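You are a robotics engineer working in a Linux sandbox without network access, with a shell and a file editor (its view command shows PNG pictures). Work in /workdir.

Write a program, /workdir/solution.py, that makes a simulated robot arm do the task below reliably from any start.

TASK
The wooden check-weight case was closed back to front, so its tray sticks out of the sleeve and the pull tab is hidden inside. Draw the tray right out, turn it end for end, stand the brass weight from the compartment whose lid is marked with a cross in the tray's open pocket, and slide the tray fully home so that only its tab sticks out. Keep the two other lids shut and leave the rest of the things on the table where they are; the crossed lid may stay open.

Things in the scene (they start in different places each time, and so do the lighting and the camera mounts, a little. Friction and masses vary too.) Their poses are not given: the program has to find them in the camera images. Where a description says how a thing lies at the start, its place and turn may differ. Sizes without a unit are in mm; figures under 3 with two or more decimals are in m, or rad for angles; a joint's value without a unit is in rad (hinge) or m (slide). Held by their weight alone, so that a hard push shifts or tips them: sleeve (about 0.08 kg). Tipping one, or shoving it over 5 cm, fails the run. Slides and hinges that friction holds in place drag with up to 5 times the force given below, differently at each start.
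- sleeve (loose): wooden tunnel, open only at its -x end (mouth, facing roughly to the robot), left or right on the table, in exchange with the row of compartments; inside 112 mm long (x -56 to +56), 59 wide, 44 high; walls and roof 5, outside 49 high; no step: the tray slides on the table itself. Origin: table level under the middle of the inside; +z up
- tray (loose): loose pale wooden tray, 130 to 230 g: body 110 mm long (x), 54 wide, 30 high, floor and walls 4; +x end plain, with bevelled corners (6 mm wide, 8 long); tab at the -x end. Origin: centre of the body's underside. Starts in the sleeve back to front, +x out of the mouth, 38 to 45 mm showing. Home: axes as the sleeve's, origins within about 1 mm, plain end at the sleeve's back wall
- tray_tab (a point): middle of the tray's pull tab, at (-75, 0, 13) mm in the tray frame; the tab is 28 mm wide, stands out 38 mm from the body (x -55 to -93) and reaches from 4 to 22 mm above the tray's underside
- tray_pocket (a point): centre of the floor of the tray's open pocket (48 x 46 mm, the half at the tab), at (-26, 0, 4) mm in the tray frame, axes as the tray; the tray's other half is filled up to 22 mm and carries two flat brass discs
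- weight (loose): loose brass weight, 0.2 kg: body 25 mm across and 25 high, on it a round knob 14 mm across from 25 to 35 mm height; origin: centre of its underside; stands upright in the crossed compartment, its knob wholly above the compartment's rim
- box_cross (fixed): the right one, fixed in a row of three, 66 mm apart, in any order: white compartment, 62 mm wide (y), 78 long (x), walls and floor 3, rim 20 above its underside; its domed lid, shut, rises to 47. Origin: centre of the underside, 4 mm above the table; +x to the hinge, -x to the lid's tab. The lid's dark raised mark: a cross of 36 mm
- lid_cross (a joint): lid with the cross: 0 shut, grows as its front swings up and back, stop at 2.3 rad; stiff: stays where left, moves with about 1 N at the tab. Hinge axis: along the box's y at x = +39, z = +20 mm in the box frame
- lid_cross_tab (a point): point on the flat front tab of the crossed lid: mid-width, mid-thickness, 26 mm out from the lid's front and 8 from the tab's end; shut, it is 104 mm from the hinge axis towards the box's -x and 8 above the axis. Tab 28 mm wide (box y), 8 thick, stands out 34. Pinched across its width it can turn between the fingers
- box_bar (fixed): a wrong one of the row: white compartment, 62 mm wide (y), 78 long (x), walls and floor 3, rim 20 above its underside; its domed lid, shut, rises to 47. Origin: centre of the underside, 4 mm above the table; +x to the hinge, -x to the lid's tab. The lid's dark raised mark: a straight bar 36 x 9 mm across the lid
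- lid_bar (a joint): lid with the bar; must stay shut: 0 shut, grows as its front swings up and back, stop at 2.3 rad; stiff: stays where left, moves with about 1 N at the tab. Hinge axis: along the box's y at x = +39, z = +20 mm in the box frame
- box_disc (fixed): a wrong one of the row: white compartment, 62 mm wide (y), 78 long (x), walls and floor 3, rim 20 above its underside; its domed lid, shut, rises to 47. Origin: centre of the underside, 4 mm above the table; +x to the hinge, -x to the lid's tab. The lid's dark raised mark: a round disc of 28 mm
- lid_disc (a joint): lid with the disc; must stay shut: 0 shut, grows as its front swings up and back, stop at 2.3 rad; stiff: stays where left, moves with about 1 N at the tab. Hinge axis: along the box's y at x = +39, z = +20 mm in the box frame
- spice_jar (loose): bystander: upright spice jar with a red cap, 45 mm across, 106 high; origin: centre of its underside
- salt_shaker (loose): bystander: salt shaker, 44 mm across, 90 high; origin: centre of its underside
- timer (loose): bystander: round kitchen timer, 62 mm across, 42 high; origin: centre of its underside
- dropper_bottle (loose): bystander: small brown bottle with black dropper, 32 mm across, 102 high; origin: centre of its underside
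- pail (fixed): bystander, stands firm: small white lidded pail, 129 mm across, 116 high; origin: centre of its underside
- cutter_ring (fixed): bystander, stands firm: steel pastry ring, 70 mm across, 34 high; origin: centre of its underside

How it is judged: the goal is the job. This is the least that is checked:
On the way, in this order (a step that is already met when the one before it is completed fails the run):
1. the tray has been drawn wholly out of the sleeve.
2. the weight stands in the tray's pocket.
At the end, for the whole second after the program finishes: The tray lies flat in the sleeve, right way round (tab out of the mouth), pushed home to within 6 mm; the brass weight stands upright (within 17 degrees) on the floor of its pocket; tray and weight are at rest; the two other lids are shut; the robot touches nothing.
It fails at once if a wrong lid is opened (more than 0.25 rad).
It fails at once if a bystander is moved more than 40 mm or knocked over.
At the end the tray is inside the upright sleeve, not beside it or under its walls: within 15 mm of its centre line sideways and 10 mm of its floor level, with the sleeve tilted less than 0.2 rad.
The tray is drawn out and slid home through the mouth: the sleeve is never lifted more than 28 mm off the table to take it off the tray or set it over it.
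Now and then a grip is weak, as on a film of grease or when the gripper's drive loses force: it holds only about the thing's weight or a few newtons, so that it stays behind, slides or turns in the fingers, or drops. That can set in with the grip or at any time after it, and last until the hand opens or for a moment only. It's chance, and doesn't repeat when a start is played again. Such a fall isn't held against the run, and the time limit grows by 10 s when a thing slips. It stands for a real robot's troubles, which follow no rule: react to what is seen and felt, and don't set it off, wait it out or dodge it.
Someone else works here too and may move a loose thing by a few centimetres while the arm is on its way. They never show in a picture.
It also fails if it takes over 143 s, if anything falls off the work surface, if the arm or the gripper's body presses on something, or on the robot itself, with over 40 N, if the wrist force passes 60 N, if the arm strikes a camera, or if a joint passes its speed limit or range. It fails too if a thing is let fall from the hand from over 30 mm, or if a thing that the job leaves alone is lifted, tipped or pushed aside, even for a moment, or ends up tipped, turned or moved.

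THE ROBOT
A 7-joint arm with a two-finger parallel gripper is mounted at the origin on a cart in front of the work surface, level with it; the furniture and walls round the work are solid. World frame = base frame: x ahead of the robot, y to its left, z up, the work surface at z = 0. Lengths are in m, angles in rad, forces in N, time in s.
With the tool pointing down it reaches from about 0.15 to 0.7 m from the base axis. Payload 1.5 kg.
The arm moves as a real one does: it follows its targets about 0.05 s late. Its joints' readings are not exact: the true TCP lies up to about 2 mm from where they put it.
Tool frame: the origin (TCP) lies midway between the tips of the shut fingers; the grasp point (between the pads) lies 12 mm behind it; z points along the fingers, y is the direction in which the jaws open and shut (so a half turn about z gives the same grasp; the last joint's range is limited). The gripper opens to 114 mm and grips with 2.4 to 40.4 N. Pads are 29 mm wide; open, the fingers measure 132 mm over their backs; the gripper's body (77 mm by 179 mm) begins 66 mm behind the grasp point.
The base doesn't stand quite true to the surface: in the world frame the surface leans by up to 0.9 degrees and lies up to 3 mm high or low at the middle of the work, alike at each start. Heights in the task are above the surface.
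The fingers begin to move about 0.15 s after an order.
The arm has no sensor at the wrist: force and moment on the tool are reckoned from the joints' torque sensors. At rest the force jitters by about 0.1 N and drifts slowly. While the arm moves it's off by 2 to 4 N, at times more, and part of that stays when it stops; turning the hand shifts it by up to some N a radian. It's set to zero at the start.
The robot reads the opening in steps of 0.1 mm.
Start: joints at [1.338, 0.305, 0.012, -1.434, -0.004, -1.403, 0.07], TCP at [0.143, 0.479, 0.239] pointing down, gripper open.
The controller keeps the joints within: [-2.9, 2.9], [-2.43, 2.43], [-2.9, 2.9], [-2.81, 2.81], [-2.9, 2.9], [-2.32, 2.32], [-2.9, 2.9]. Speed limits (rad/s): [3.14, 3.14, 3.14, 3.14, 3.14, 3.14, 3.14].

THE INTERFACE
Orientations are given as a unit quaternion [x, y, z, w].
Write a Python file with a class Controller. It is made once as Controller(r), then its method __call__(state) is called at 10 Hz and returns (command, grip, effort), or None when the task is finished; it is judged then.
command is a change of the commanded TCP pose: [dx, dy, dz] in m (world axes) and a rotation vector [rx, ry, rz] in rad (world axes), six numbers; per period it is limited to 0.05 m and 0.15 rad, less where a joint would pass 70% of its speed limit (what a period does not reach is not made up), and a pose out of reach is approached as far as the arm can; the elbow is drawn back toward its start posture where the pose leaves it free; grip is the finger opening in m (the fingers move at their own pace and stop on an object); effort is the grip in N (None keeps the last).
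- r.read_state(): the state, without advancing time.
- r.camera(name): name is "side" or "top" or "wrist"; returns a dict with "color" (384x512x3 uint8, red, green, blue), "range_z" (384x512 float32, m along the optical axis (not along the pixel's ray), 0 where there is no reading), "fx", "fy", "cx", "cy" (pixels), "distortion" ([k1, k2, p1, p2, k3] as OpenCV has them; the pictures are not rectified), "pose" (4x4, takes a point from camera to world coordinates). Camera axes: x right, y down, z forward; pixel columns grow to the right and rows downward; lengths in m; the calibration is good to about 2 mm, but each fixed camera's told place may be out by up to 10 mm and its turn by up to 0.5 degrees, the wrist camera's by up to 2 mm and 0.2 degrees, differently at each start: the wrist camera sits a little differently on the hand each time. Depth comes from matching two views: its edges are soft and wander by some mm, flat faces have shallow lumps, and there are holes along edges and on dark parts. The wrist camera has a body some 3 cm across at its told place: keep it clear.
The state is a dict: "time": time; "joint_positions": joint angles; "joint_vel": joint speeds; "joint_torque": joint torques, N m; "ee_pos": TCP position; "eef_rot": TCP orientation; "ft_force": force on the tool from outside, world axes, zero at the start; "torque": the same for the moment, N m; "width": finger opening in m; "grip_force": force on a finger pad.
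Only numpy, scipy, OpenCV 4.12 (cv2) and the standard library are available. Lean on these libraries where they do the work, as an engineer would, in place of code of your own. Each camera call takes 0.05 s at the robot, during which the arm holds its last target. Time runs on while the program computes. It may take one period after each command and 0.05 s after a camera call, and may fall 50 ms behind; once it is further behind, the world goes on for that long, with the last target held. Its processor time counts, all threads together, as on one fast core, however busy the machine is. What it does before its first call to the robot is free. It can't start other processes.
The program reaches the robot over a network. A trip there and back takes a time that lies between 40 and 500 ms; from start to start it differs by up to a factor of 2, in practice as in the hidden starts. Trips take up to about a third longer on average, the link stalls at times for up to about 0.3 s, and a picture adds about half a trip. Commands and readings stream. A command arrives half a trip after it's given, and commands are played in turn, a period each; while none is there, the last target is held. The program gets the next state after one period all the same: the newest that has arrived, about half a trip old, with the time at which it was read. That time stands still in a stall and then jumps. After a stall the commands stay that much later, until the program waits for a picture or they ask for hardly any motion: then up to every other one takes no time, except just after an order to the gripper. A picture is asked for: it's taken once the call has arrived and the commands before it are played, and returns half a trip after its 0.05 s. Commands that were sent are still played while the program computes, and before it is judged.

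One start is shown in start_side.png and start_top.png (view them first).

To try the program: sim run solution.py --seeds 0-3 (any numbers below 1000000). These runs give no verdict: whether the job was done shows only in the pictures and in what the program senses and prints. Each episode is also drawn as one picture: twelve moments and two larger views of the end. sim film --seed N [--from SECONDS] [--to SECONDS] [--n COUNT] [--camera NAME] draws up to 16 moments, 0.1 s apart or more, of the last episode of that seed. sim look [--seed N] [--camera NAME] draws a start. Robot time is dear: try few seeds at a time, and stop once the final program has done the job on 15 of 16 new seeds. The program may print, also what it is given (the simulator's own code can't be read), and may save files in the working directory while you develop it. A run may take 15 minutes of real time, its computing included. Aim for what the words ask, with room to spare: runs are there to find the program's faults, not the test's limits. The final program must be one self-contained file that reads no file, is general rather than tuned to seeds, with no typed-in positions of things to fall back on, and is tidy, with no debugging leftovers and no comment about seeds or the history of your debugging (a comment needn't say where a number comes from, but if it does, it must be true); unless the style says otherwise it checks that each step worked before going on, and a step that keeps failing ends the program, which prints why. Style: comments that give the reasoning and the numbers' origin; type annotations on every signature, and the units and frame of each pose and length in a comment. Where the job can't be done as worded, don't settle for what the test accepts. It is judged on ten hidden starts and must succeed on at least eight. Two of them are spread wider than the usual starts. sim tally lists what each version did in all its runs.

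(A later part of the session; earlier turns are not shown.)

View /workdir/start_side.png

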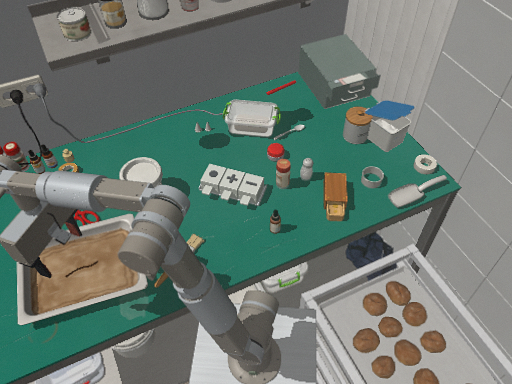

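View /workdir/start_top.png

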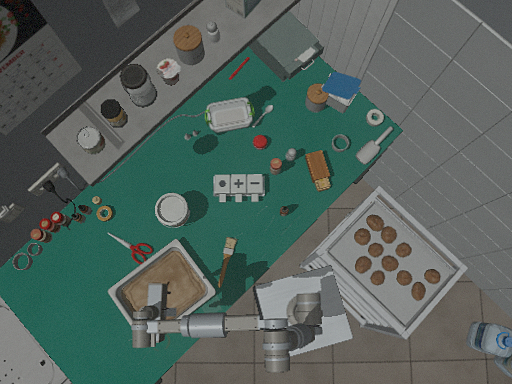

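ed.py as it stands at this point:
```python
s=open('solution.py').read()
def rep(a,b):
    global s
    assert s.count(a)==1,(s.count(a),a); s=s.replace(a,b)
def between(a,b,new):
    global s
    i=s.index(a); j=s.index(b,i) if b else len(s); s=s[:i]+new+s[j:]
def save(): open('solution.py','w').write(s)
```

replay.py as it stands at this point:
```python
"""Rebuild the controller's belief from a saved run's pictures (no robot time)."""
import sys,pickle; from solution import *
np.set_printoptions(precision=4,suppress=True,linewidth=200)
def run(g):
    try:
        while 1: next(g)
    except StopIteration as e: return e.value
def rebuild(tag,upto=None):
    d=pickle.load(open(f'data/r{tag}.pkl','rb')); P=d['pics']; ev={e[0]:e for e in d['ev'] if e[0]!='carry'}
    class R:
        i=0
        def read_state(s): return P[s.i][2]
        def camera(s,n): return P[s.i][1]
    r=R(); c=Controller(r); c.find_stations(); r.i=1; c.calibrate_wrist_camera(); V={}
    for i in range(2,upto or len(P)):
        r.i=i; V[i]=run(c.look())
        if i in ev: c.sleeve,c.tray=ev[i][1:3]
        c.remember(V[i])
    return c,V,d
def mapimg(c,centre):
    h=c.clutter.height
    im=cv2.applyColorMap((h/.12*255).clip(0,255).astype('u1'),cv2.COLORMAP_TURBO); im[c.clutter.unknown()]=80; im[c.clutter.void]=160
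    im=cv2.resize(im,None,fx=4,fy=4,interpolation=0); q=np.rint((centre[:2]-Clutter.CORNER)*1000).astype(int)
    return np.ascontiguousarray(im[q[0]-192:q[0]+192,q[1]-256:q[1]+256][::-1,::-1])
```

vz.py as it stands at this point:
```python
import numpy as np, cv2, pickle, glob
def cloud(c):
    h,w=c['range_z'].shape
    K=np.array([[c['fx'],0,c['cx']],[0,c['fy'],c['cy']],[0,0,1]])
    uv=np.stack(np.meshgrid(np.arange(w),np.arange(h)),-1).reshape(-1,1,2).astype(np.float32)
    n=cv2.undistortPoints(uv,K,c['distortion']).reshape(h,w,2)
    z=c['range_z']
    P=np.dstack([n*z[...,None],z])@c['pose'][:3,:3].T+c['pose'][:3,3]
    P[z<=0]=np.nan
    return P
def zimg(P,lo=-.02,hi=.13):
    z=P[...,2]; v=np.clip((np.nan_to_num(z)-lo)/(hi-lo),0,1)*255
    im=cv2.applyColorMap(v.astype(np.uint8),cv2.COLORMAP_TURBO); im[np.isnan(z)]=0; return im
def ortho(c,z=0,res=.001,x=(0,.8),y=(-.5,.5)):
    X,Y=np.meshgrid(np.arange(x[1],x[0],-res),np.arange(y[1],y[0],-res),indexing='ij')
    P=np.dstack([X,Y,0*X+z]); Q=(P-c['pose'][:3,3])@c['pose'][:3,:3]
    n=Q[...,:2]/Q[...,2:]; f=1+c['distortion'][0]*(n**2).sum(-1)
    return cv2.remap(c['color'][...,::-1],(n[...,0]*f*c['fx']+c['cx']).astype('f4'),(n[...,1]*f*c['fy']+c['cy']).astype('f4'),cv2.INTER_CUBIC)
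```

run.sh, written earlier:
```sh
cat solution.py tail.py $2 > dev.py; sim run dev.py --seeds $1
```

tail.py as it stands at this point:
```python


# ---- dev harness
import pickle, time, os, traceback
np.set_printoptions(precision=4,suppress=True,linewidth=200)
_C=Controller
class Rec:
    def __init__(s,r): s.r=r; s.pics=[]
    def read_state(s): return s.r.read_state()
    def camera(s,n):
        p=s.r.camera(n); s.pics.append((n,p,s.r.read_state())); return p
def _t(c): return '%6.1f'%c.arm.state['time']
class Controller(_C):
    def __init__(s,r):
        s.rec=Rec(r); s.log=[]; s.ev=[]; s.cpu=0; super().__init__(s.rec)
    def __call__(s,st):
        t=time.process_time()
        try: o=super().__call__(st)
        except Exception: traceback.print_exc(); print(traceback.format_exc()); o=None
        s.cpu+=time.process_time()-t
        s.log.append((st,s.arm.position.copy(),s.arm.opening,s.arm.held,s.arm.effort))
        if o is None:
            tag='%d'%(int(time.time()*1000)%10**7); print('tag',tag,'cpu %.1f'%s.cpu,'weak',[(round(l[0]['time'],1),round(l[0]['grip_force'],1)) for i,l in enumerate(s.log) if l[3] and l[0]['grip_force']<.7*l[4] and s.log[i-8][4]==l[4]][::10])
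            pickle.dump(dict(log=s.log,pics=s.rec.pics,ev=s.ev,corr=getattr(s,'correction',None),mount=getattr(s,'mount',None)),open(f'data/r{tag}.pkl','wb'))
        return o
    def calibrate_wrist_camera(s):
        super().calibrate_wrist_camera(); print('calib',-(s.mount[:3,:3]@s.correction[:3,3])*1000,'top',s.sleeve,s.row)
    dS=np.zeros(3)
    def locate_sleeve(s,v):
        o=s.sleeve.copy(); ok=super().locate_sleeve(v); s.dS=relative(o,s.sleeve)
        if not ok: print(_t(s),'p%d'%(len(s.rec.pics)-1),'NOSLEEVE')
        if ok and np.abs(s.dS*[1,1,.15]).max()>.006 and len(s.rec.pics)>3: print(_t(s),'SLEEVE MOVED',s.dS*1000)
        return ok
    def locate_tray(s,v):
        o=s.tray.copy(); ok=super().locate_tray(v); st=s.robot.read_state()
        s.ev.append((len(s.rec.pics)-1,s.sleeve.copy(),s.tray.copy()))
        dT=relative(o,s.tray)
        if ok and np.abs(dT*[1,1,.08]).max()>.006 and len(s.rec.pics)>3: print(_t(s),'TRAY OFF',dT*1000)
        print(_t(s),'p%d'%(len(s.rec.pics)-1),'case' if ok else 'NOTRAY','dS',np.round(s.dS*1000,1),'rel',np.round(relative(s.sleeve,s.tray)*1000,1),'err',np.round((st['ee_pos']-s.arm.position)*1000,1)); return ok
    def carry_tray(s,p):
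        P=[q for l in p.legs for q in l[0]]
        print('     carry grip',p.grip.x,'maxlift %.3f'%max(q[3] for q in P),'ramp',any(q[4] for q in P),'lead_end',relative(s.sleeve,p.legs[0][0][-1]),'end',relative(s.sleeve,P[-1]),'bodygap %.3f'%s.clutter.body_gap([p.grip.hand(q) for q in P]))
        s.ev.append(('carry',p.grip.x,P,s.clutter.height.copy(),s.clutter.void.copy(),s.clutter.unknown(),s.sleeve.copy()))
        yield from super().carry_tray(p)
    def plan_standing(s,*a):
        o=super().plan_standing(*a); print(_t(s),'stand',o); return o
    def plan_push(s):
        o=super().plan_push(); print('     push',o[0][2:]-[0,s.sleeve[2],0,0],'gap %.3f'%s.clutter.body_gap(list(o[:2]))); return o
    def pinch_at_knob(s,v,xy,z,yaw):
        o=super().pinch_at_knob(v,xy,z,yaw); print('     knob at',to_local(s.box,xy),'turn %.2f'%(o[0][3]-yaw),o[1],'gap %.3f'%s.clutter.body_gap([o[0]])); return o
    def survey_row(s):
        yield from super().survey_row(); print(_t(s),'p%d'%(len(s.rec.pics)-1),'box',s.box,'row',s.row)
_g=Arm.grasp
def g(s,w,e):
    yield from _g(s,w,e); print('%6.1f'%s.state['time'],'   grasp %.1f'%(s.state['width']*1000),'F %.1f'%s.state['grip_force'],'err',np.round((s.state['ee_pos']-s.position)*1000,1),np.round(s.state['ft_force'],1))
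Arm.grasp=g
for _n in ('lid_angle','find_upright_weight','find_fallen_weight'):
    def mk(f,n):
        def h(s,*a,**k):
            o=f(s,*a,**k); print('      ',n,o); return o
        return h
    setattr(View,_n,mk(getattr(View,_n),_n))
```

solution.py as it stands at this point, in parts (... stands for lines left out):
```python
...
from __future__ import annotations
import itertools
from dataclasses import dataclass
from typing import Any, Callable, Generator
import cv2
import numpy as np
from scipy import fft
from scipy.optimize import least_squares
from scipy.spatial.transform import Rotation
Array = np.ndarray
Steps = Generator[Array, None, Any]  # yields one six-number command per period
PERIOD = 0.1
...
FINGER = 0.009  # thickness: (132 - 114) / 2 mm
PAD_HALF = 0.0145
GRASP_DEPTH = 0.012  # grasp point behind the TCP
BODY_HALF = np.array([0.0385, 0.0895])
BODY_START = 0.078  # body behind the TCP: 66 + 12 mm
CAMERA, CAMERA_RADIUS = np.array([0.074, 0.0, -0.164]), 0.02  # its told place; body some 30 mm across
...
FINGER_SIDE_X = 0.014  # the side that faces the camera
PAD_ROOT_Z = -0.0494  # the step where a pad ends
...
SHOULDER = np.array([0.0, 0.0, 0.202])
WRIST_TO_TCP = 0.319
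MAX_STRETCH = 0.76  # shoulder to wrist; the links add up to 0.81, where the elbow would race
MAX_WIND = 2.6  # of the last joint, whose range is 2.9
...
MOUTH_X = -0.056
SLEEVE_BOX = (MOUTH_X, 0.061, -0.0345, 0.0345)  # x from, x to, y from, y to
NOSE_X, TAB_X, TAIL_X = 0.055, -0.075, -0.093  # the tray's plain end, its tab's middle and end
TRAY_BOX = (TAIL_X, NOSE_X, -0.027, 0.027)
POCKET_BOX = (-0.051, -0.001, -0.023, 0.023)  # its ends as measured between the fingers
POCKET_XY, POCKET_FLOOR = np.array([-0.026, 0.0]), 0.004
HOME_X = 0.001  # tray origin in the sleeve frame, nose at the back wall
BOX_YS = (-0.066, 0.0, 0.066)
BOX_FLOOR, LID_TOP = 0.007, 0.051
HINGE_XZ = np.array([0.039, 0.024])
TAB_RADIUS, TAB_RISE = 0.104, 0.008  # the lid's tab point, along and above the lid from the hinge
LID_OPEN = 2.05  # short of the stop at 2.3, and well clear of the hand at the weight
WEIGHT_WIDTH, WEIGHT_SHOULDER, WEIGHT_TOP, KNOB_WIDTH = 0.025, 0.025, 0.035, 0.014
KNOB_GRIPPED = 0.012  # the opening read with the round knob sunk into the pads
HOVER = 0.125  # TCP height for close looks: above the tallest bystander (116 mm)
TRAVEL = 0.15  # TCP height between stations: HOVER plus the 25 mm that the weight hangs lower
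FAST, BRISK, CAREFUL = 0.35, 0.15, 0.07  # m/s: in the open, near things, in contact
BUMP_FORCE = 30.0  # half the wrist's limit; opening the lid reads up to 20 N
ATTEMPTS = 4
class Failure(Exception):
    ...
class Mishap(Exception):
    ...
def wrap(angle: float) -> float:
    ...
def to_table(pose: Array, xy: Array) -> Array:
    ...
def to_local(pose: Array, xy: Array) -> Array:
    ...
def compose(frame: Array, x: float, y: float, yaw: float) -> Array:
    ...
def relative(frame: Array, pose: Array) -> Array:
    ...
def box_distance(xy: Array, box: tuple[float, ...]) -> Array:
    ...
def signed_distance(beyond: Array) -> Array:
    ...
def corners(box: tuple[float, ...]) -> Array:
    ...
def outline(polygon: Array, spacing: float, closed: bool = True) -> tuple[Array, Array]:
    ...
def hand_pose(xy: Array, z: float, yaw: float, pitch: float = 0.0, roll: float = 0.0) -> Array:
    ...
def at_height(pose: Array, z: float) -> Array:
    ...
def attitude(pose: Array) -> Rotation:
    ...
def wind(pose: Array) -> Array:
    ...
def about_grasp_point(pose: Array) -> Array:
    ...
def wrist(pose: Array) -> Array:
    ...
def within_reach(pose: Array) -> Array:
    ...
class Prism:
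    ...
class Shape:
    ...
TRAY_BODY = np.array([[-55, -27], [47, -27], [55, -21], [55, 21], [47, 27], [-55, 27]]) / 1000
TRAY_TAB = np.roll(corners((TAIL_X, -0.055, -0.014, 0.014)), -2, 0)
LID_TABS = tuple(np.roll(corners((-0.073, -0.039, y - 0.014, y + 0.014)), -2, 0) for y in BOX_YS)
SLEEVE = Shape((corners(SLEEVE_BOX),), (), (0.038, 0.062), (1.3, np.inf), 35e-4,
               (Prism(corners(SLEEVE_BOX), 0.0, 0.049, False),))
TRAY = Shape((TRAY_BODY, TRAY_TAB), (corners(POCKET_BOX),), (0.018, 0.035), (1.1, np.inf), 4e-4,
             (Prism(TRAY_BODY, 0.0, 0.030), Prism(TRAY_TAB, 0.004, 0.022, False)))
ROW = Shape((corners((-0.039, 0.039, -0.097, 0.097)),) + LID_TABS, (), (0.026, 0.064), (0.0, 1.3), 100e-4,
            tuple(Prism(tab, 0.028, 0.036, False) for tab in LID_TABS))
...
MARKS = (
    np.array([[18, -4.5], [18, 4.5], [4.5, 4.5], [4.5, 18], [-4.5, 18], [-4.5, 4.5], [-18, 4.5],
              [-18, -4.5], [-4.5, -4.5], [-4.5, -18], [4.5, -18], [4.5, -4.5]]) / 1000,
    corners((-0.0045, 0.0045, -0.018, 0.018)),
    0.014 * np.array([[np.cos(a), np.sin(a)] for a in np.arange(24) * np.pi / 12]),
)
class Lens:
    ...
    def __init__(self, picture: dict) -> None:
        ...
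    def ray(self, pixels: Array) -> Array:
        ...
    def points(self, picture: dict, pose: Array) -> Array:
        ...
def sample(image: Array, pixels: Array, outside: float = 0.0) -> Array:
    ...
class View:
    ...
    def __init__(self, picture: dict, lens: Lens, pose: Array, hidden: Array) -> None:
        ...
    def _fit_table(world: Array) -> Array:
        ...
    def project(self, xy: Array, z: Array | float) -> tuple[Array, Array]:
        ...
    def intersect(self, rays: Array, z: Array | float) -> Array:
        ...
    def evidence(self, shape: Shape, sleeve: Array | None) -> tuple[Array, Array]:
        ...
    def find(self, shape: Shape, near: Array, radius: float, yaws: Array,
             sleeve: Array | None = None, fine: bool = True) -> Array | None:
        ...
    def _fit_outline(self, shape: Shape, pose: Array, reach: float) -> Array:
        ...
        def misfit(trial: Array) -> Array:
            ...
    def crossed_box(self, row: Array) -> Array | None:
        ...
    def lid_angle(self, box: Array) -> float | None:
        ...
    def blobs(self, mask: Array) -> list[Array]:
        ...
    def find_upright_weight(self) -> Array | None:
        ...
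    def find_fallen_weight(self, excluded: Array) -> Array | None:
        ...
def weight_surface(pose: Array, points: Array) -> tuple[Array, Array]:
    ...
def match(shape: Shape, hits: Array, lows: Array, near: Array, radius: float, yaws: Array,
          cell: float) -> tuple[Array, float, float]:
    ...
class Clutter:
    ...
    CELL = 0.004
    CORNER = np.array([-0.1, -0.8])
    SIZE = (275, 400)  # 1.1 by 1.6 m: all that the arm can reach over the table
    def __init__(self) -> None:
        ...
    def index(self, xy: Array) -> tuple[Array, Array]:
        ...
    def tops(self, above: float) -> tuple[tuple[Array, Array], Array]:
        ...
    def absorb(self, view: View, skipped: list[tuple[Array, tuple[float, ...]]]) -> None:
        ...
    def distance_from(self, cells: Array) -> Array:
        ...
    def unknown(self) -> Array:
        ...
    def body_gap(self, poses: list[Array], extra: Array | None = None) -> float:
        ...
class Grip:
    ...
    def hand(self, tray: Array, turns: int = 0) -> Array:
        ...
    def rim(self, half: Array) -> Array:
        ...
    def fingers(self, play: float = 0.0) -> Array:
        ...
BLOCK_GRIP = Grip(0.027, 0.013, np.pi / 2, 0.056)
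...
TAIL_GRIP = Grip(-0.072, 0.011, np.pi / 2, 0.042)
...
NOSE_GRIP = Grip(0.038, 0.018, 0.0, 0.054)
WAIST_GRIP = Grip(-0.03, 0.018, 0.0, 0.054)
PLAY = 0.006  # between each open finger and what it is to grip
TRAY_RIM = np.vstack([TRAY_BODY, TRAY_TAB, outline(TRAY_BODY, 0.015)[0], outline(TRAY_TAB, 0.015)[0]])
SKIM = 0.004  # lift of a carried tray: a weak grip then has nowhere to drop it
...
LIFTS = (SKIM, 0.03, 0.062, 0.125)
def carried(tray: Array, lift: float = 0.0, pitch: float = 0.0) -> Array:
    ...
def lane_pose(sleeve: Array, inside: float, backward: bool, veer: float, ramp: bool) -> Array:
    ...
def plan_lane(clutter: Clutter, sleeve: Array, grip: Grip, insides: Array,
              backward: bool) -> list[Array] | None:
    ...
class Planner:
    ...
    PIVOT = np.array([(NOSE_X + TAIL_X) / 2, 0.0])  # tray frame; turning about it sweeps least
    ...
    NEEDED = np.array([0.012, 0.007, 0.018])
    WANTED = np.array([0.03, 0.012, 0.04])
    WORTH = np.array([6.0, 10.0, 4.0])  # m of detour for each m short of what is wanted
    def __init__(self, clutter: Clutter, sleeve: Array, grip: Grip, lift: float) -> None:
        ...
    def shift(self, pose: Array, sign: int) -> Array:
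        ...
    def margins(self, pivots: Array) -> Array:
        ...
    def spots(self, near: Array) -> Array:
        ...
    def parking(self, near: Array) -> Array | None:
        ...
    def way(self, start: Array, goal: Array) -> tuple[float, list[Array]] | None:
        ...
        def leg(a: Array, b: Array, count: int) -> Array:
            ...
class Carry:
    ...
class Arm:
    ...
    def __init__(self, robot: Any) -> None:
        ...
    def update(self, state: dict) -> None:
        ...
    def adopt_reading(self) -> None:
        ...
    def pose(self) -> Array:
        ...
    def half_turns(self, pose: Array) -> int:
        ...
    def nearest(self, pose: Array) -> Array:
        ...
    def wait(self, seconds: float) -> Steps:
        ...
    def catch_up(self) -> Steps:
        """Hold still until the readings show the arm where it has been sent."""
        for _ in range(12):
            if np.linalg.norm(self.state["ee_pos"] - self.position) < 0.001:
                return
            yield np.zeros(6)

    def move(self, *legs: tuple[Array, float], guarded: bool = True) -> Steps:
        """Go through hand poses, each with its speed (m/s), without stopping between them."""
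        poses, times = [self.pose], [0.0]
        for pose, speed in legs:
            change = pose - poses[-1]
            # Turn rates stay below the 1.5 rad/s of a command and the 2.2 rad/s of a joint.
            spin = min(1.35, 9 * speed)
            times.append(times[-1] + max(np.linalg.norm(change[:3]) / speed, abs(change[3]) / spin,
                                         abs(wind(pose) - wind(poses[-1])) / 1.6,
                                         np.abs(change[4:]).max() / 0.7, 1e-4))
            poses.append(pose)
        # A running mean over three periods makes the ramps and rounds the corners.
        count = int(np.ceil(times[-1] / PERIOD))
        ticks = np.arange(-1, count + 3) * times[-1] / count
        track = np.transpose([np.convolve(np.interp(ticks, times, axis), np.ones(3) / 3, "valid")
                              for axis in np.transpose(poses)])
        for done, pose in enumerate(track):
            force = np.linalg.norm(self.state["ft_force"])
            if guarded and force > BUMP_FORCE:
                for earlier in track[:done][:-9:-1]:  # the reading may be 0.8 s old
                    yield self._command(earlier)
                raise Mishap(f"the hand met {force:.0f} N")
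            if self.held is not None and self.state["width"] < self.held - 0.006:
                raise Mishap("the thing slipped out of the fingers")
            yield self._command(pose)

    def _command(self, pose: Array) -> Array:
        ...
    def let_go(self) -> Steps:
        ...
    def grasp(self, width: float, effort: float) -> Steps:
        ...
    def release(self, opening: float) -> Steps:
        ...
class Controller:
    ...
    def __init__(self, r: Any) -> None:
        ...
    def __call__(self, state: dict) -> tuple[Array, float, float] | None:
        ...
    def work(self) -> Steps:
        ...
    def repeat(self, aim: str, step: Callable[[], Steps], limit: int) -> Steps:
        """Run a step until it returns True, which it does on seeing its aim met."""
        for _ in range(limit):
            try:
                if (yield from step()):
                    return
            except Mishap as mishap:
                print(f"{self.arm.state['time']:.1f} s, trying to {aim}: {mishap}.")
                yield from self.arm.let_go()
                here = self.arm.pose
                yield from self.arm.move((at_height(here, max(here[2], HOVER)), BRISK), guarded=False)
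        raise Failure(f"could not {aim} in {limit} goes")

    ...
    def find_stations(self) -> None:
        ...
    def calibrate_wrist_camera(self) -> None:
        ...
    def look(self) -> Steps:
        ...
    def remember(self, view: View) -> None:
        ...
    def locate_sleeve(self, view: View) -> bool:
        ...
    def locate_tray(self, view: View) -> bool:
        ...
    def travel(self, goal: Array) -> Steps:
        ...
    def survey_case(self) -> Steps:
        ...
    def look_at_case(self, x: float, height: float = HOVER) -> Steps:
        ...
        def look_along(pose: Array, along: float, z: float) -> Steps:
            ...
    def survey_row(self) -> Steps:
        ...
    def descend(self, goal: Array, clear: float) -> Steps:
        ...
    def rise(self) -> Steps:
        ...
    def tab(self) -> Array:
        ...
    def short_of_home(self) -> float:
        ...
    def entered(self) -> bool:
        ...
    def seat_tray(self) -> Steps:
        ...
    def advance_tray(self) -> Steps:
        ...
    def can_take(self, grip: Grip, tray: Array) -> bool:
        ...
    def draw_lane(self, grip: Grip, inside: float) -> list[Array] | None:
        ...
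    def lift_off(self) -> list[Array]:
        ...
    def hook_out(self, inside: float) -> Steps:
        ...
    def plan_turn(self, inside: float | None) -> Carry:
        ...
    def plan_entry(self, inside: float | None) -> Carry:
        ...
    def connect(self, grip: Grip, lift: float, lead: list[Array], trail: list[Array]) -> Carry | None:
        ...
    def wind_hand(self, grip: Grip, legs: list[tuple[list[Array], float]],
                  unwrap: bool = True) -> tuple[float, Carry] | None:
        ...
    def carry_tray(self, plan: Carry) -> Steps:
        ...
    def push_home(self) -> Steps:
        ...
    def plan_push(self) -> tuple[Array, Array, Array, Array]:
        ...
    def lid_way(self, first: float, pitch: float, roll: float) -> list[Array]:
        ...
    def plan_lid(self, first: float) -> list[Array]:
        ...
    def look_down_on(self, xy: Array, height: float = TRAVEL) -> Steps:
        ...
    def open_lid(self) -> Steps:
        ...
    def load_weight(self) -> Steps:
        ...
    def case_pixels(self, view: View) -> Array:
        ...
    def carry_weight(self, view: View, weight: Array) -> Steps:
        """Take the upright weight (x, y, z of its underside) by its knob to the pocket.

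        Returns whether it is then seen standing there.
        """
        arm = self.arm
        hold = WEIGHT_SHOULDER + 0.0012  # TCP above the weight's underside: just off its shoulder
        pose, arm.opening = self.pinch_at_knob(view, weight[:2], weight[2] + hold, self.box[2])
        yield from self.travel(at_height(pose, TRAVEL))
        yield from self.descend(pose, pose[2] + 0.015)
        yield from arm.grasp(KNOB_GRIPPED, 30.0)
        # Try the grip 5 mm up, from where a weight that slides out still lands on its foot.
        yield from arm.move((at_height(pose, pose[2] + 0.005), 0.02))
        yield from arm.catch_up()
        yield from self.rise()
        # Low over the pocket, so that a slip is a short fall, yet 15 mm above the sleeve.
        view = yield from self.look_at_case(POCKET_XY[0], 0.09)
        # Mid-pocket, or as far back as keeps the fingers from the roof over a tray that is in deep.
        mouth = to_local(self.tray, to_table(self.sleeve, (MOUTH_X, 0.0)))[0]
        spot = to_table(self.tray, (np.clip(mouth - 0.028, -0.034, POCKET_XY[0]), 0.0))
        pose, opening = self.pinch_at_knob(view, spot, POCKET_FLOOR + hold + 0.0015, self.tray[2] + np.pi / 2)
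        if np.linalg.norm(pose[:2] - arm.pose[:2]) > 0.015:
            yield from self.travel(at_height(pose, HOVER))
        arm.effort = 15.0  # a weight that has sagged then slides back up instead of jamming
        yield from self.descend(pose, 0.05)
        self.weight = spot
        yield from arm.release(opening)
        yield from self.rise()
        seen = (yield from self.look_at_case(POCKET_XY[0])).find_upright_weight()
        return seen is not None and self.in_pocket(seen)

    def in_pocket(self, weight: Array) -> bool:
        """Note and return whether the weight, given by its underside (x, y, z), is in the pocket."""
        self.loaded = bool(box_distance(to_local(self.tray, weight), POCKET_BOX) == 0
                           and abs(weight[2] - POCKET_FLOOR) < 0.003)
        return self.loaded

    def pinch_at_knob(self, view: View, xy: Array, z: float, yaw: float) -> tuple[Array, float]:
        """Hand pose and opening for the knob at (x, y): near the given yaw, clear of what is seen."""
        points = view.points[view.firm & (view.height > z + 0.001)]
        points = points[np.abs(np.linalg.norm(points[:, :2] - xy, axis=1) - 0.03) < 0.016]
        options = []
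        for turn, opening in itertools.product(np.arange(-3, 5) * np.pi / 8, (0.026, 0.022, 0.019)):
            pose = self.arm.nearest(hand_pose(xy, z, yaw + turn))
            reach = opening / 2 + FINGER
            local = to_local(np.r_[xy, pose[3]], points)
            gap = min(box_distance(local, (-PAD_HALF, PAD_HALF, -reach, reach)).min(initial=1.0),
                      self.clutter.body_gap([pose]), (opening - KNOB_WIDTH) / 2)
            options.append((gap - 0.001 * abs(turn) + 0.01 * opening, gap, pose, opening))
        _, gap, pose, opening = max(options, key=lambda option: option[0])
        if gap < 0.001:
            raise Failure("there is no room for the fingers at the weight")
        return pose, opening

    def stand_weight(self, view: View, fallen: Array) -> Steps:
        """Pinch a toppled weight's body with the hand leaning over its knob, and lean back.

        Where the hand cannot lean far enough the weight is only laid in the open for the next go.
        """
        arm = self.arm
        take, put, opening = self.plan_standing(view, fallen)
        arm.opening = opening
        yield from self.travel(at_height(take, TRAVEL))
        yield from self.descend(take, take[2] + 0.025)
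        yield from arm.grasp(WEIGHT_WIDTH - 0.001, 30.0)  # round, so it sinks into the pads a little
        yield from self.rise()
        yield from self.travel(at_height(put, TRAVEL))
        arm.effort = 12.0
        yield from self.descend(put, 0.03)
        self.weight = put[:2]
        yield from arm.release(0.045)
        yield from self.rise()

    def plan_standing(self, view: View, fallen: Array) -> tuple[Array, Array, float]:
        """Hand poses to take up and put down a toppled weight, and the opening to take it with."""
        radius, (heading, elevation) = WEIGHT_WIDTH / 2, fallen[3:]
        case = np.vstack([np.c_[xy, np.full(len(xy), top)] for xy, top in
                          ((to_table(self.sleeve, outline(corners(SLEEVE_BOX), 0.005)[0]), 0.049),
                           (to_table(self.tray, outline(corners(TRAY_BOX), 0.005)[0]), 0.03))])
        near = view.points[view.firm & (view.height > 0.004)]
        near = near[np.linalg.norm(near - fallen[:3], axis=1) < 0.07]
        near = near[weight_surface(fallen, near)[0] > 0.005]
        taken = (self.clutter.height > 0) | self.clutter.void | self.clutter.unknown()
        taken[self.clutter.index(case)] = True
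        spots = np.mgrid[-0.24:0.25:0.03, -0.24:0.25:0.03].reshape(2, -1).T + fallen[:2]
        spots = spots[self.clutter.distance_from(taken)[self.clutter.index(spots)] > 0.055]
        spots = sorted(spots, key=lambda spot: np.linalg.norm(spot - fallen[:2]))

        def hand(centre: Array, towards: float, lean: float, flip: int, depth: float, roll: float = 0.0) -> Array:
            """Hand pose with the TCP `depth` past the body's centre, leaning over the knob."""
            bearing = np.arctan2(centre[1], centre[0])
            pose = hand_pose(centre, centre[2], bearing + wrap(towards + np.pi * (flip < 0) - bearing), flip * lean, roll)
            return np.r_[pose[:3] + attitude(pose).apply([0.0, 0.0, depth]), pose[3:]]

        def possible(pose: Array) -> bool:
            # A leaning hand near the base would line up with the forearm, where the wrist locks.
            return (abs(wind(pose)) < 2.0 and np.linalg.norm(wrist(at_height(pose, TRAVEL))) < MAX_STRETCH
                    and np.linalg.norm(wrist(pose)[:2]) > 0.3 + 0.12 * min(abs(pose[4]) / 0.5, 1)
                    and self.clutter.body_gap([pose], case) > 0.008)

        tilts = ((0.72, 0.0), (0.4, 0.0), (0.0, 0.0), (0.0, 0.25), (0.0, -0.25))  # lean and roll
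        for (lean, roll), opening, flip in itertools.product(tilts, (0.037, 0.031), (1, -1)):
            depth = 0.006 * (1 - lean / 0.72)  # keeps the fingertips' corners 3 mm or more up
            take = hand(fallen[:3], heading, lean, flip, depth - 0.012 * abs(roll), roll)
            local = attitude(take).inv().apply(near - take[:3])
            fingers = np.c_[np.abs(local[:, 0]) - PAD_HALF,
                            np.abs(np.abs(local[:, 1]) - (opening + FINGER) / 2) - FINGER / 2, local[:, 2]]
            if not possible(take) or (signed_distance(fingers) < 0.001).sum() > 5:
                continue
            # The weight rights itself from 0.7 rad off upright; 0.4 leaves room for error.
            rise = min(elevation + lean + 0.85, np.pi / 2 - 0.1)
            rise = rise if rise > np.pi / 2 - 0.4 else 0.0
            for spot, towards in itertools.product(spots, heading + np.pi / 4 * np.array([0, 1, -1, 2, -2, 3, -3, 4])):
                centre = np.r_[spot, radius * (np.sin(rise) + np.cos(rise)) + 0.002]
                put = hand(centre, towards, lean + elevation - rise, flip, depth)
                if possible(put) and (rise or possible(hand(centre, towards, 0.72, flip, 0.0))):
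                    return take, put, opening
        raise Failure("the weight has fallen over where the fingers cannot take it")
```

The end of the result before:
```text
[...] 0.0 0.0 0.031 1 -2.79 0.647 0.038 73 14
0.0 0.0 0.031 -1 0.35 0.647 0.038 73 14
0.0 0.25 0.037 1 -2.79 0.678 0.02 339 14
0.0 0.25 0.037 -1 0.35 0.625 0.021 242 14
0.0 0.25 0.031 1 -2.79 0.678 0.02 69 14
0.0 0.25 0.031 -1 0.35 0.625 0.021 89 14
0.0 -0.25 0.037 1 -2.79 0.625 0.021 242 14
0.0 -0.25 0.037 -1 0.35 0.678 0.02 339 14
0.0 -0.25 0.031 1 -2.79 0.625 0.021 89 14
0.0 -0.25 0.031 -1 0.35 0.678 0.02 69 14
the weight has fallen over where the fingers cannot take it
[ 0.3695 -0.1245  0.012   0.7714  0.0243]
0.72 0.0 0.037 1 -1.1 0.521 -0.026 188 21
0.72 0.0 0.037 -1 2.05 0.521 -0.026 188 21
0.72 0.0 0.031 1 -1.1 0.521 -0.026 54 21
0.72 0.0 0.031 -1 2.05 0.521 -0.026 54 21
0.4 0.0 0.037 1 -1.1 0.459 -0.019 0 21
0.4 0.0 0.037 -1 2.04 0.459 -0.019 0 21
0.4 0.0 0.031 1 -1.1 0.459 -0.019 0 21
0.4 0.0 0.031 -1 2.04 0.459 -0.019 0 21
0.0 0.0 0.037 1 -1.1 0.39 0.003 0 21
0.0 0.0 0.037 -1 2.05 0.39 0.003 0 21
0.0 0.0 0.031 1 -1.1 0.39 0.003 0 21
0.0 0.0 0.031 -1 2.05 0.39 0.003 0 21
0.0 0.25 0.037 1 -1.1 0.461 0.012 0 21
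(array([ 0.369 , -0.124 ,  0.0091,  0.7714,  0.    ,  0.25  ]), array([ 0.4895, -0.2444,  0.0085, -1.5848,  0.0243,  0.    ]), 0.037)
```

```bash
cd /workdir; python3 - <<'E'
from ed import *
rep("for (lean, roll), opening, flip in itertools.product(tilts, (0.037, 0.031), (1, -1)):","for (lean, roll), opening, skew, flip in itertools.product(tilts, (0.036, 0.03), (0.0, 0.15, -0.15), (1, -1)):")
rep('''            depth = 0.006 * (1 - lean / 0.72)  # keeps the fingertips' corners 3 mm or more up
            take = hand(fallen[:3], heading, lean, flip, depth - 0.012 * abs(roll), roll)''','''            depth = 0.006 * (1 - lean / 0.72) - 0.008 * abs(roll)  # keeps the fingertips off the floor
            take = hand(fallen[:3], heading + skew, lean, flip, depth, roll)''')
rep("            if not possible(take) or (signed_distance(fingers) < 0.001).sum() > 5:","            # Soft depth edges thicken a wall by a millimetre or two.\n            if (signed_distance(fingers) < -0.001).sum() > 8 or not possible(take):")
rep("guarded: bool = True) -> Steps:","limit: float = BUMP_FORCE) -> Steps:")
rep("if guarded and force > BUMP_FORCE:","if force > limit:")
rep("guarded=False","limit=np.inf")
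rep('''without stopping between them."""''','''without stopping between them.

        A force above `limit`, or the loss of what is held, raises a Mishap.
        """''')
rep('''        yield from self.descend(take, take[2] + 0.025)
''','''        # The fingers may have little room, so they feel their way down the last 15 mm.
        yield from self.descend(at_height(take, take[2] + 0.015), take[2] + 0.025)
        yield from arm.move((take, 0.006), limit=BUMP_FORCE / 2)
''')
save()
E
python3 - <<'E'
from replay import *
for tag,i in (('6710779',11),('6760238',12)):
    c,V,d=rebuild(tag); f=V[i].find_fallen_weight(c.case_pixels(V[i])); print(f)
    try: print(c.plan_standing(V[i],f))
    except Failure as e: print(e)
E
echo "{4:1.15}" > faults.txt; sh run.sh 114 fault.py > o3.txt; echo "{4:2.3}" > faults.txt;  sh run.sh 115-117 fault.py >> o3.txt; grep -v -e "case dS" -e calib -e drawn -e carry o3.txt
```

```text
[0.6176 0.1934 0.0213 3.0952 0.4147]
(array([ 0.6186,  0.1935,  0.0188,  0.1036, -0.4   ,  0.    ]), array([ 0.496 ,  0.1635,  0.0136, -0.0464,  0.6561,  0.    ]), 0.036)
[ 0.3695 -0.1245  0.012   0.7714  0.0243]
(array([ 0.3695, -0.1245,  0.006 ,  0.9214,  0.    ,  0.    ]), array([ 0.4895, -0.2444,  0.0085, -1.5848,  0.0243,  0.    ]), 0.036)
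seed 114: ran (76.03 s, 0.57 s of it while the program computed)
  peaks (forces smoothed over 0.04 s; joint_speed as a share of its limit): {'wrist_N': 11.63, 'joint_speed': 0.54}
  printed:
      18.4    grasp 55.8 F 35.0 err [-0.1 -0.  -0.3] [-3.4 -0.  -1.3]
      29.6    grasp 41.8 F 35.0 err [-0.6  0.5 -0.5] [ 0.5  0.5 -2.2]
      37.1 p8 box [0.6374 0.1957 0.1297] row [0.6374 0.1957 0.1297]
      39.9    grasp 27.9 F 15.0 err [-0.2 -0.3 -1.1] [-0.7  0.5  1.7]
           lid_angle 2.033412268755383
           find_upright_weight [0.6362 0.1895 0.0065]
         knob at [-0.002 -0.006] turn 0.00 0.026 gap 0.042
      48.7    grasp 11.6 F 30.0 err [-0.   0.3 -0. ] [-0.3 -1.3  0.5]
      49.8 *** FAULT grasp 4 [0.6362 0.1895 0.0377 0.1297 0.     0.    ]
    50.9 s, trying to put the weight into the pocket: the thing slipped out of the fingers.
           find_upright_weight [0.6353 0.1885 0.0064]
         knob at [-0.003  -0.0068] turn 0.00 0.026 gap 0.043
      55.7    grasp 11.6 F 30.0 err [0.1 0.1 0. ] [-0.4 -0.2 -0.4]
         knob at [-0.1907 -0.4419] turn -6.28 0.026 gap 0.094
           find_upright_weight [ 0.5045 -0.2661  0.004 ]
         push [ 0.011   1.5708 -0.      0.    ] gap 0.079
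    Done: the tray is home with the weight in its pocket.
    tag 7578214 cpu 5.0 weak [(50.3, 1.7)]
1 run
seed 115: ran (60.5 s, 0.58 s of it while the program computed)
  peaks (forces smoothed over 0.04 s; joint_speed as a share of its limit): {'wrist_N': 12.84, 'joint_speed': 0.5}
  printed:
      19.8    grasp 55.8 F 35.0 err [ 0.1 -0.  -0.2] [3.6 1.5 1.6]
      31.5    grasp 41.8 F 35.0 err [-0.1  0.2 -0.5] [-0.4  1.1 -0.5]
      39.8 p8 box [ 0.5422  0.1366 -0.1361] row [ 0.5422  0.1366 -0.1361]
      42.8    grasp 27.9 F 15.0 err [-0.2 -0.1 -1. ] [1.5 1.7 2.9]
           lid_angle 2.024094557555068
           find_upright_weight [0.5344 0.139  0.0067]
         knob at [-0.008   0.0013] turn 0.00 0.026 gap 0.047
      52.3    grasp 11.5 F 30.0 err [ 0.2 -0.  -0. ] [2.3 1.5 0.9]
      54.5 *** FAULT grasp 4 [ 0.5306  0.1155  0.15   -0.2438  0.     -0.    ]
    55.8 s, trying to put the weight into the pocket: the thing slipped out of the fingers.
           find_upright_weight None
           find_fallen_weight [ 0.5521  0.1468  0.0191  0.0308 -0.0608]
    Stopped: the weight has fallen over where the fingers cannot take it.
    tag 7815352 cpu 4.4 weak [(55.2, 0.0)]
seed 116: ran (64.68 s, 0.81 s of it while the program computed)
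  peaks (forces smoothed over 0.04 s; joint_speed as a share of its limit): {'wrist_N': 13.73, 'joint_speed': 0.52}
  printed:
      18.4    grasp 55.8 F 35.0 err [ 0.1  0.1 -0.2] [-4.5 -0.8  0.6]
      33.7    grasp 53.9 F 35.0 err [-0.3 -0.5 -1.3] [-0.3 -2.3  0.9]
      43.3 p9 box [ 0.5243 -0.1684  0.046 ] row [ 0.5243 -0.1684  0.046 ]
      46.2    grasp 27.9 F 15.0 err [-0.5 -0.5 -1.5] [-0.  -2.6  0.3]
           lid_angle 2.0260799772601326
           find_upright_weight [ 0.5205 -0.1646  0.0067]
         knob at [-0.0037  0.0039] turn 0.00 0.026 gap 0.043
      55.4    grasp 11.6 F 30.0 err [ 0.1 -0.   0. ] [ 0.3 -1.9  1.2]
      57.6 *** FAULT grasp 4 [ 0.5099 -0.1202  0.15   -0.0847  0.      0.    ]
    58.8 s, trying to put the weight into the pocket: the thing slipped out of the fingers.
           find_upright_weight [ 0.49   -0.029  -0.0005]
           find_upright_weight [ 0.4885 -0.0292 -0.0004]
    Stopped: there is no room for the fingers at the weight.
    tag 7852030 cpu 5.8 weak [(58.2, 0.0)]
seed 117: ran (60.78 s, 0.74 s of it while the program computed)
  peaks (forces smoothed over 0.04 s; joint_speed as a share of its limit): {'wrist_N': 11.01, 'joint_speed': 0.6}
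  printed:
      19.2    grasp 55.8 F 35.0 err [ 0.1 -0.4  0. ] [-0.6  0.3  0.5]
      30.6    grasp 41.8 F 35.0 err [ 0.1 -0.1 -1. ] [-6.5  3.6 -0.6]
      38.6 p8 box [ 0.5418 -0.1836 -0.2039] row [ 0.5285 -0.2482 -0.2039]
      41.5    grasp 27.9 F 15.0 err [-0.6  0.2 -0.4] [-4.2 -1.4  1. ]
           lid_angle 2.0165514383841736
           find_upright_weight [ 0.5349 -0.1788  0.0066]
         knob at [-0.0078  0.0033] turn 0.00 0.026 gap 0.046
      50.7    grasp 11.5 F 30.0 err [ 0.  -0.1  0. ] [-5.5 -0.6  2.3]
      52.9 *** FAULT grasp 4 [ 0.531  -0.1535  0.15   -0.3314  0.     -0.    ]
    54.1 s, trying to put the weight into the pocket: the thing slipped out of the fingers.
           find_upright_weight None
           find_fallen_weight [ 0.6099 -0.0863  0.0119  3.1779 -0.047 ]
           find_upright_weight None
           find_fallen_weight [ 0.6076 -0.0865  0.0117  3.2047 -0.0838]
    Stopped: the weight has fallen over where the fingers cannot take it.
    tag 7824425 cpu 5.2 weak [(19.3, 15.9), (53.8, 0.0)]
3 run
```

```bash
cd /workdir; python3 - <<'E'
from vz import *
ps=[pickle.load(open(f'data/r{t}.pkl','rb'))['pics'][-1][1] for t in (7815352,7852030,7824425)]
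cv2.imwrite('m.png',np.vstack([np.hstack([p['color'][...,::-1] for p in ps]),np.hstack([zimg(cloud(p),0,.11) for p in ps])]))
E
```

View /workdir/m.png

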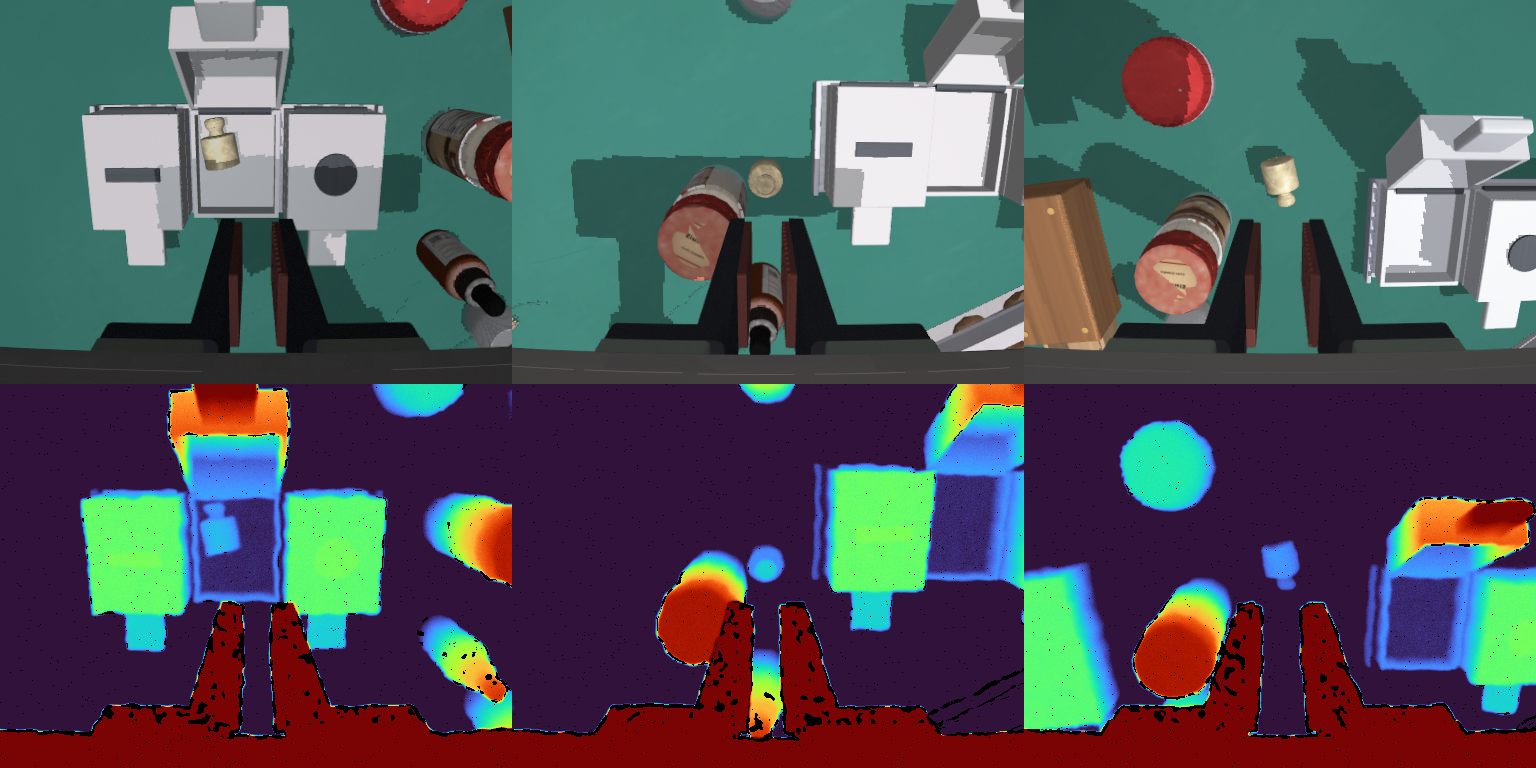

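```bash
cd /workdir; python3 - <<'E'
from ed import *
between("        def hand(centre","        def possible(",'''        def hand(centre: Array, towards: float, lean: float, flip: int, depth: float, roll: float = 0.0) -> Array:
            """Hand pose, its TCP `depth` past the body's centre, leant over the knob and rolled
            round the weight's axis. A flip of -1 is the same grasp half a turn on."""
            yaw, pitch, roll = (Rotation.from_euler("ZXY", [towards, roll, lean])
                                * Rotation.from_euler("z", np.pi * (flip < 0))).as_euler("ZYX")
            bearing = np.arctan2(centre[1], centre[0])
            pose = hand_pose(centre, centre[2], bearing + wrap(yaw - bearing), pitch, roll)
            return np.r_[pose[:3] + attitude(pose).apply([0.0, 0.0, depth]), pose[3:]]

''')
between("        tilts = ((0.72","            take = hand(",'''        for lean, roll, opening, skew, flip in itertools.product(
                (0.72, 0.45, 0.0, 0.22, -0.22, -0.45), (0.0, 0.15, -0.15, 0.3, -0.3), (0.036, 0.03),
                (0.0, 0.15, -0.15), (1, -1)):
            # As deep as keeps the lowest corner of the fingertips 1.5 mm off the floor.
            dip = PAD_HALF * abs(np.sin(lean)) + (opening / 2 + FINGER) * abs(np.sin(roll))
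            depth = min(0.006, radius - 0.0015 - dip)
            if depth < 0.004 - 0.005 * abs(lean):  # the pads would miss the body's widest line
                continue
''')
rep("def pinch_at_knob(self, view: View, xy: Array, z: float, yaw: float) -> tuple[Array, float]:","def pinch_at_knob(self, view: View, xy: Array, z: float, yaw: float,\n                      leans: tuple[float, ...]) -> tuple[Array, float]:")
between("        for turn, opening in itertools.product(np.arange(-3, 5)","            reach = opening",'''        for lean, turn, opening in itertools.product(leans, np.arange(-3, 5) * np.pi / 8, (0.026, 0.022, 0.019)):
            # A leaning fingertip dips towards the shoulder, which reaches 10 mm along it.
            pose = self.arm.nearest(hand_pose(xy, z + 0.01 * abs(lean), yaw + turn, lean))
''')
rep("gap - 0.001 * abs(turn) + 0.01 * opening","gap - 0.001 * abs(turn) - 0.015 * abs(lean) + 0.01 * opening")
rep("weight[2] + hold, self.box[2])","weight[2] + hold, self.box[2], (0.0, 0.2, -0.2))")
rep('''        # Low over the pocket, so that a slip is a short fall, yet 15 mm above the sleeve.
''','''        # Low over the pocket, so that a slip is a short fall, yet 15 mm above the sleeve.
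''')
rep("self.tray[2] + np.pi / 2)\n        if np.linalg.norm(pose[:2] - arm","self.tray[2] + np.pi / 2, (pose[4],))\n        if np.linalg.norm(pose[:2] - arm")
rep('''near the given yaw, clear of what is seen."""''','''clear of what is seen.

        The hand keeps near the given yaw and takes one of the given pitches.
        """''')
save()
t=open('tail.py').read().replace("def pinch_at_knob(s,v,xy,z,yaw)","def pinch_at_knob(s,v,xy,z,yaw,l)").replace("pinch_at_knob(v,xy,z,yaw)","pinch_at_knob(v,xy,z,yaw,l)").replace("'turn %.2f'%(o[0][3]-yaw)","'turn %.2f lean %.1f'%(o[0][3]-yaw,o[0][4])")
open('tail.py','w').write(t)
E
python3 - <<'E'
from replay import *
import time
for tag in ('7824425','7815352'):
    c,V,d=rebuild(tag); v=V[max(V)]; f=v.find_fallen_weight(c.case_pixels(v)); print(f); t=time.time()
    try: print(c.plan_standing(v,f))
    except Failure as e: print(e)
    print(time.time()-t)
c,V,d=rebuild('7852030'); v=V[max(V)]; w=v.find_upright_weight(); print(c.pinch_at_knob(v,w[:2],w[2]+.0262,0.046,(0,.2,-.2)))
E
cat > topple.py <<'E'
class Controller(Controller):
    done=False
    def look_at_case(s,*x):
        a=s.arm
        if a.held and not s.done:
            s.done=True; xy=to_table(s.row,(-0.16,0.0))
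            yield from s.travel(hand_pose(xy,.15,np.random.choice([-1.4,1.4,0.3]),-0.85)); yield from s.descend(at_height(a.pose,.034),.04)
            yield from a.release(.06); yield from s.rise(); s.weight=xy; raise Mishap('TOPPLED')
        return (yield from super().look_at_case(*x))
E
sh run.sh 114 topple.py | grep -v -e "case dS" -e calib -e carry;  sh run.sh 7 topple.py | grep -v -e "case dS" -e calib -e carry
```

```text
[ 0.6076 -0.0865  0.0117  3.2047 -0.0838]
the weight has fallen over where the fingers cannot take it
0.2741823196411133
[ 0.5521  0.1468  0.0191  0.0308 -0.0608]
the weight has fallen over where the fingers cannot take it
0.7606444358825684
seed 114: ran (82.44 s, 0.72 s of it while the program computed)
  peaks (forces smoothed over 0.04 s; joint_speed as a share of its limit): {'wrist_N': 11.82, 'joint_speed': 0.77}
  printed:
      18.4    grasp 55.8 F 35.0 err [-0.  -0.  -0.3] [-3.8 -0.2 -1.3]
      29.8    grasp 41.8 F 35.0 err [-0.5  0.4 -0.5] [-1.2  1.6 -2.1]
      37.4 p8 box [0.6373 0.1956 0.1296] row [0.6373 0.1956 0.1296]
      40.2    grasp 27.9 F 15.0 err [ 0.  -0.1 -1.1] [-0.7  0.6  1.8]
           lid_angle 2.0314817518188146
           find_upright_weight [0.6361 0.1893 0.0064]
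         knob at [-0.002  -0.0061] turn 0.00 lean 0.0 0.026 gap 0.042
      49.0    grasp 11.6 F 30.0 err [-0.   0.3  0. ] [-0.5 -0.2  0.3]
    55.5 s, trying to put the weight into the pocket: TOPPLED.
           find_upright_weight [ 0.4865  0.1817 -0.0006]
         knob at [-0.1513  0.0057] turn 0.00 lean 0.0 0.026 gap 0.012
      62.4    grasp 11.4 F 30.0 err [0.1 0.2 0.7] [-1.9 -0.9 -0.4]
         knob at [-0.1905 -0.4419] turn -9.42 lean 0.0 0.026 gap 0.093
           find_upright_weight [ 0.5045 -0.2665  0.0041]
         push [ 0.011  -1.5708  0.      0.    ] gap 0.078
    Done: the tray is home with the weight in its pocket.
    tag 8234143 cpu 5.0 weak []
seed 114 drawn, picture: /workdir/pics/film_36_114.png
1 run
seed 7: ran (102.8 s, 0.56 s of it while the program computed)
  peaks (forces smoothed over 0.04 s; joint_speed as a share of its limit): {'wrist_N': 12.48, 'joint_speed': 0.76}
  printed:
      19.9    grasp 55.8 F 35.0 err [ 0.   0.  -0.2] [-0.   0.  -0.5]
      31.4    grasp 41.8 F 35.0 err [-0.2  0.2 -1.2] [-2.2 -1.3  0.1]
      39.1 p8 box [0.6654 0.0462 0.1004] row [0.6588 0.1119 0.1004]
      42.0    grasp 27.8 F 15.0 err [-1.7  0.2 -0.9] [-0.2 -1.6 -2.3]
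           lid_angle 2.032422897691412
           find_upright_weight [0.6626 0.0509 0.0067]
         knob at [-0.0024  0.0049] turn 0.00 lean 0.0 0.026 gap 0.042
      51.5    grasp 11.6 F 30.0 err [-0.1  0.1  0. ] [-1.1 -1.4  1.8]
    58.1 s, trying to put the weight into the pocket: TOPPLED.
           find_upright_weight None
           find_fallen_weight [ 0.5262  0.1183  0.0123  0.6576 -0.041 ]
      62.4 stand (array([0.5245, 0.1171, 0.008 , 0.6576, 0.45  , 0.    ]), array([ 0.4666,  0.1818,  0.0146,  1.443 , -0.85  ,  0.    ]), 0.036)
      68.5    grasp 23.9 F 30.0 err [ 0.1 -0.1 -0.1] [ 0.2 -1.3  0.9]
           find_upright_weight [ 0.4652  0.175  -0.0003]
         knob at [-0.1863  0.1482] turn 0.00 lean 0.0 0.026 gap 0.067
      81.4    grasp 11.5 F 30.0 err [-1.  -0.3  0.1] [ 0.7 -1.9  0.7]
         knob at [-0.2098 -0.2628] turn 0.00 lean 0.0 0.026 gap 0.122
           find_upright_weight [ 0.4819 -0.2344  0.0042]
         push [ 0.011   1.5708 -0.      0.    ] gap 0.108
    Done: the tray is home with the weight in its pocket.
    tag 8665551 cpu 5.4 weak [(20.5, 15.1)]
seed 7 drawn, picture: /workdir/pics/film_37_7.png
1 run
Traceback (most recent call last):
  File "<stdin>", line 8, in <module>
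  File "/workdir/solution.py", line 1429, in pinch_at_knob
    raise Failure("there is no room for the fingers at the weight")
solution.Failure: there is no room for the fingers at the weight
```

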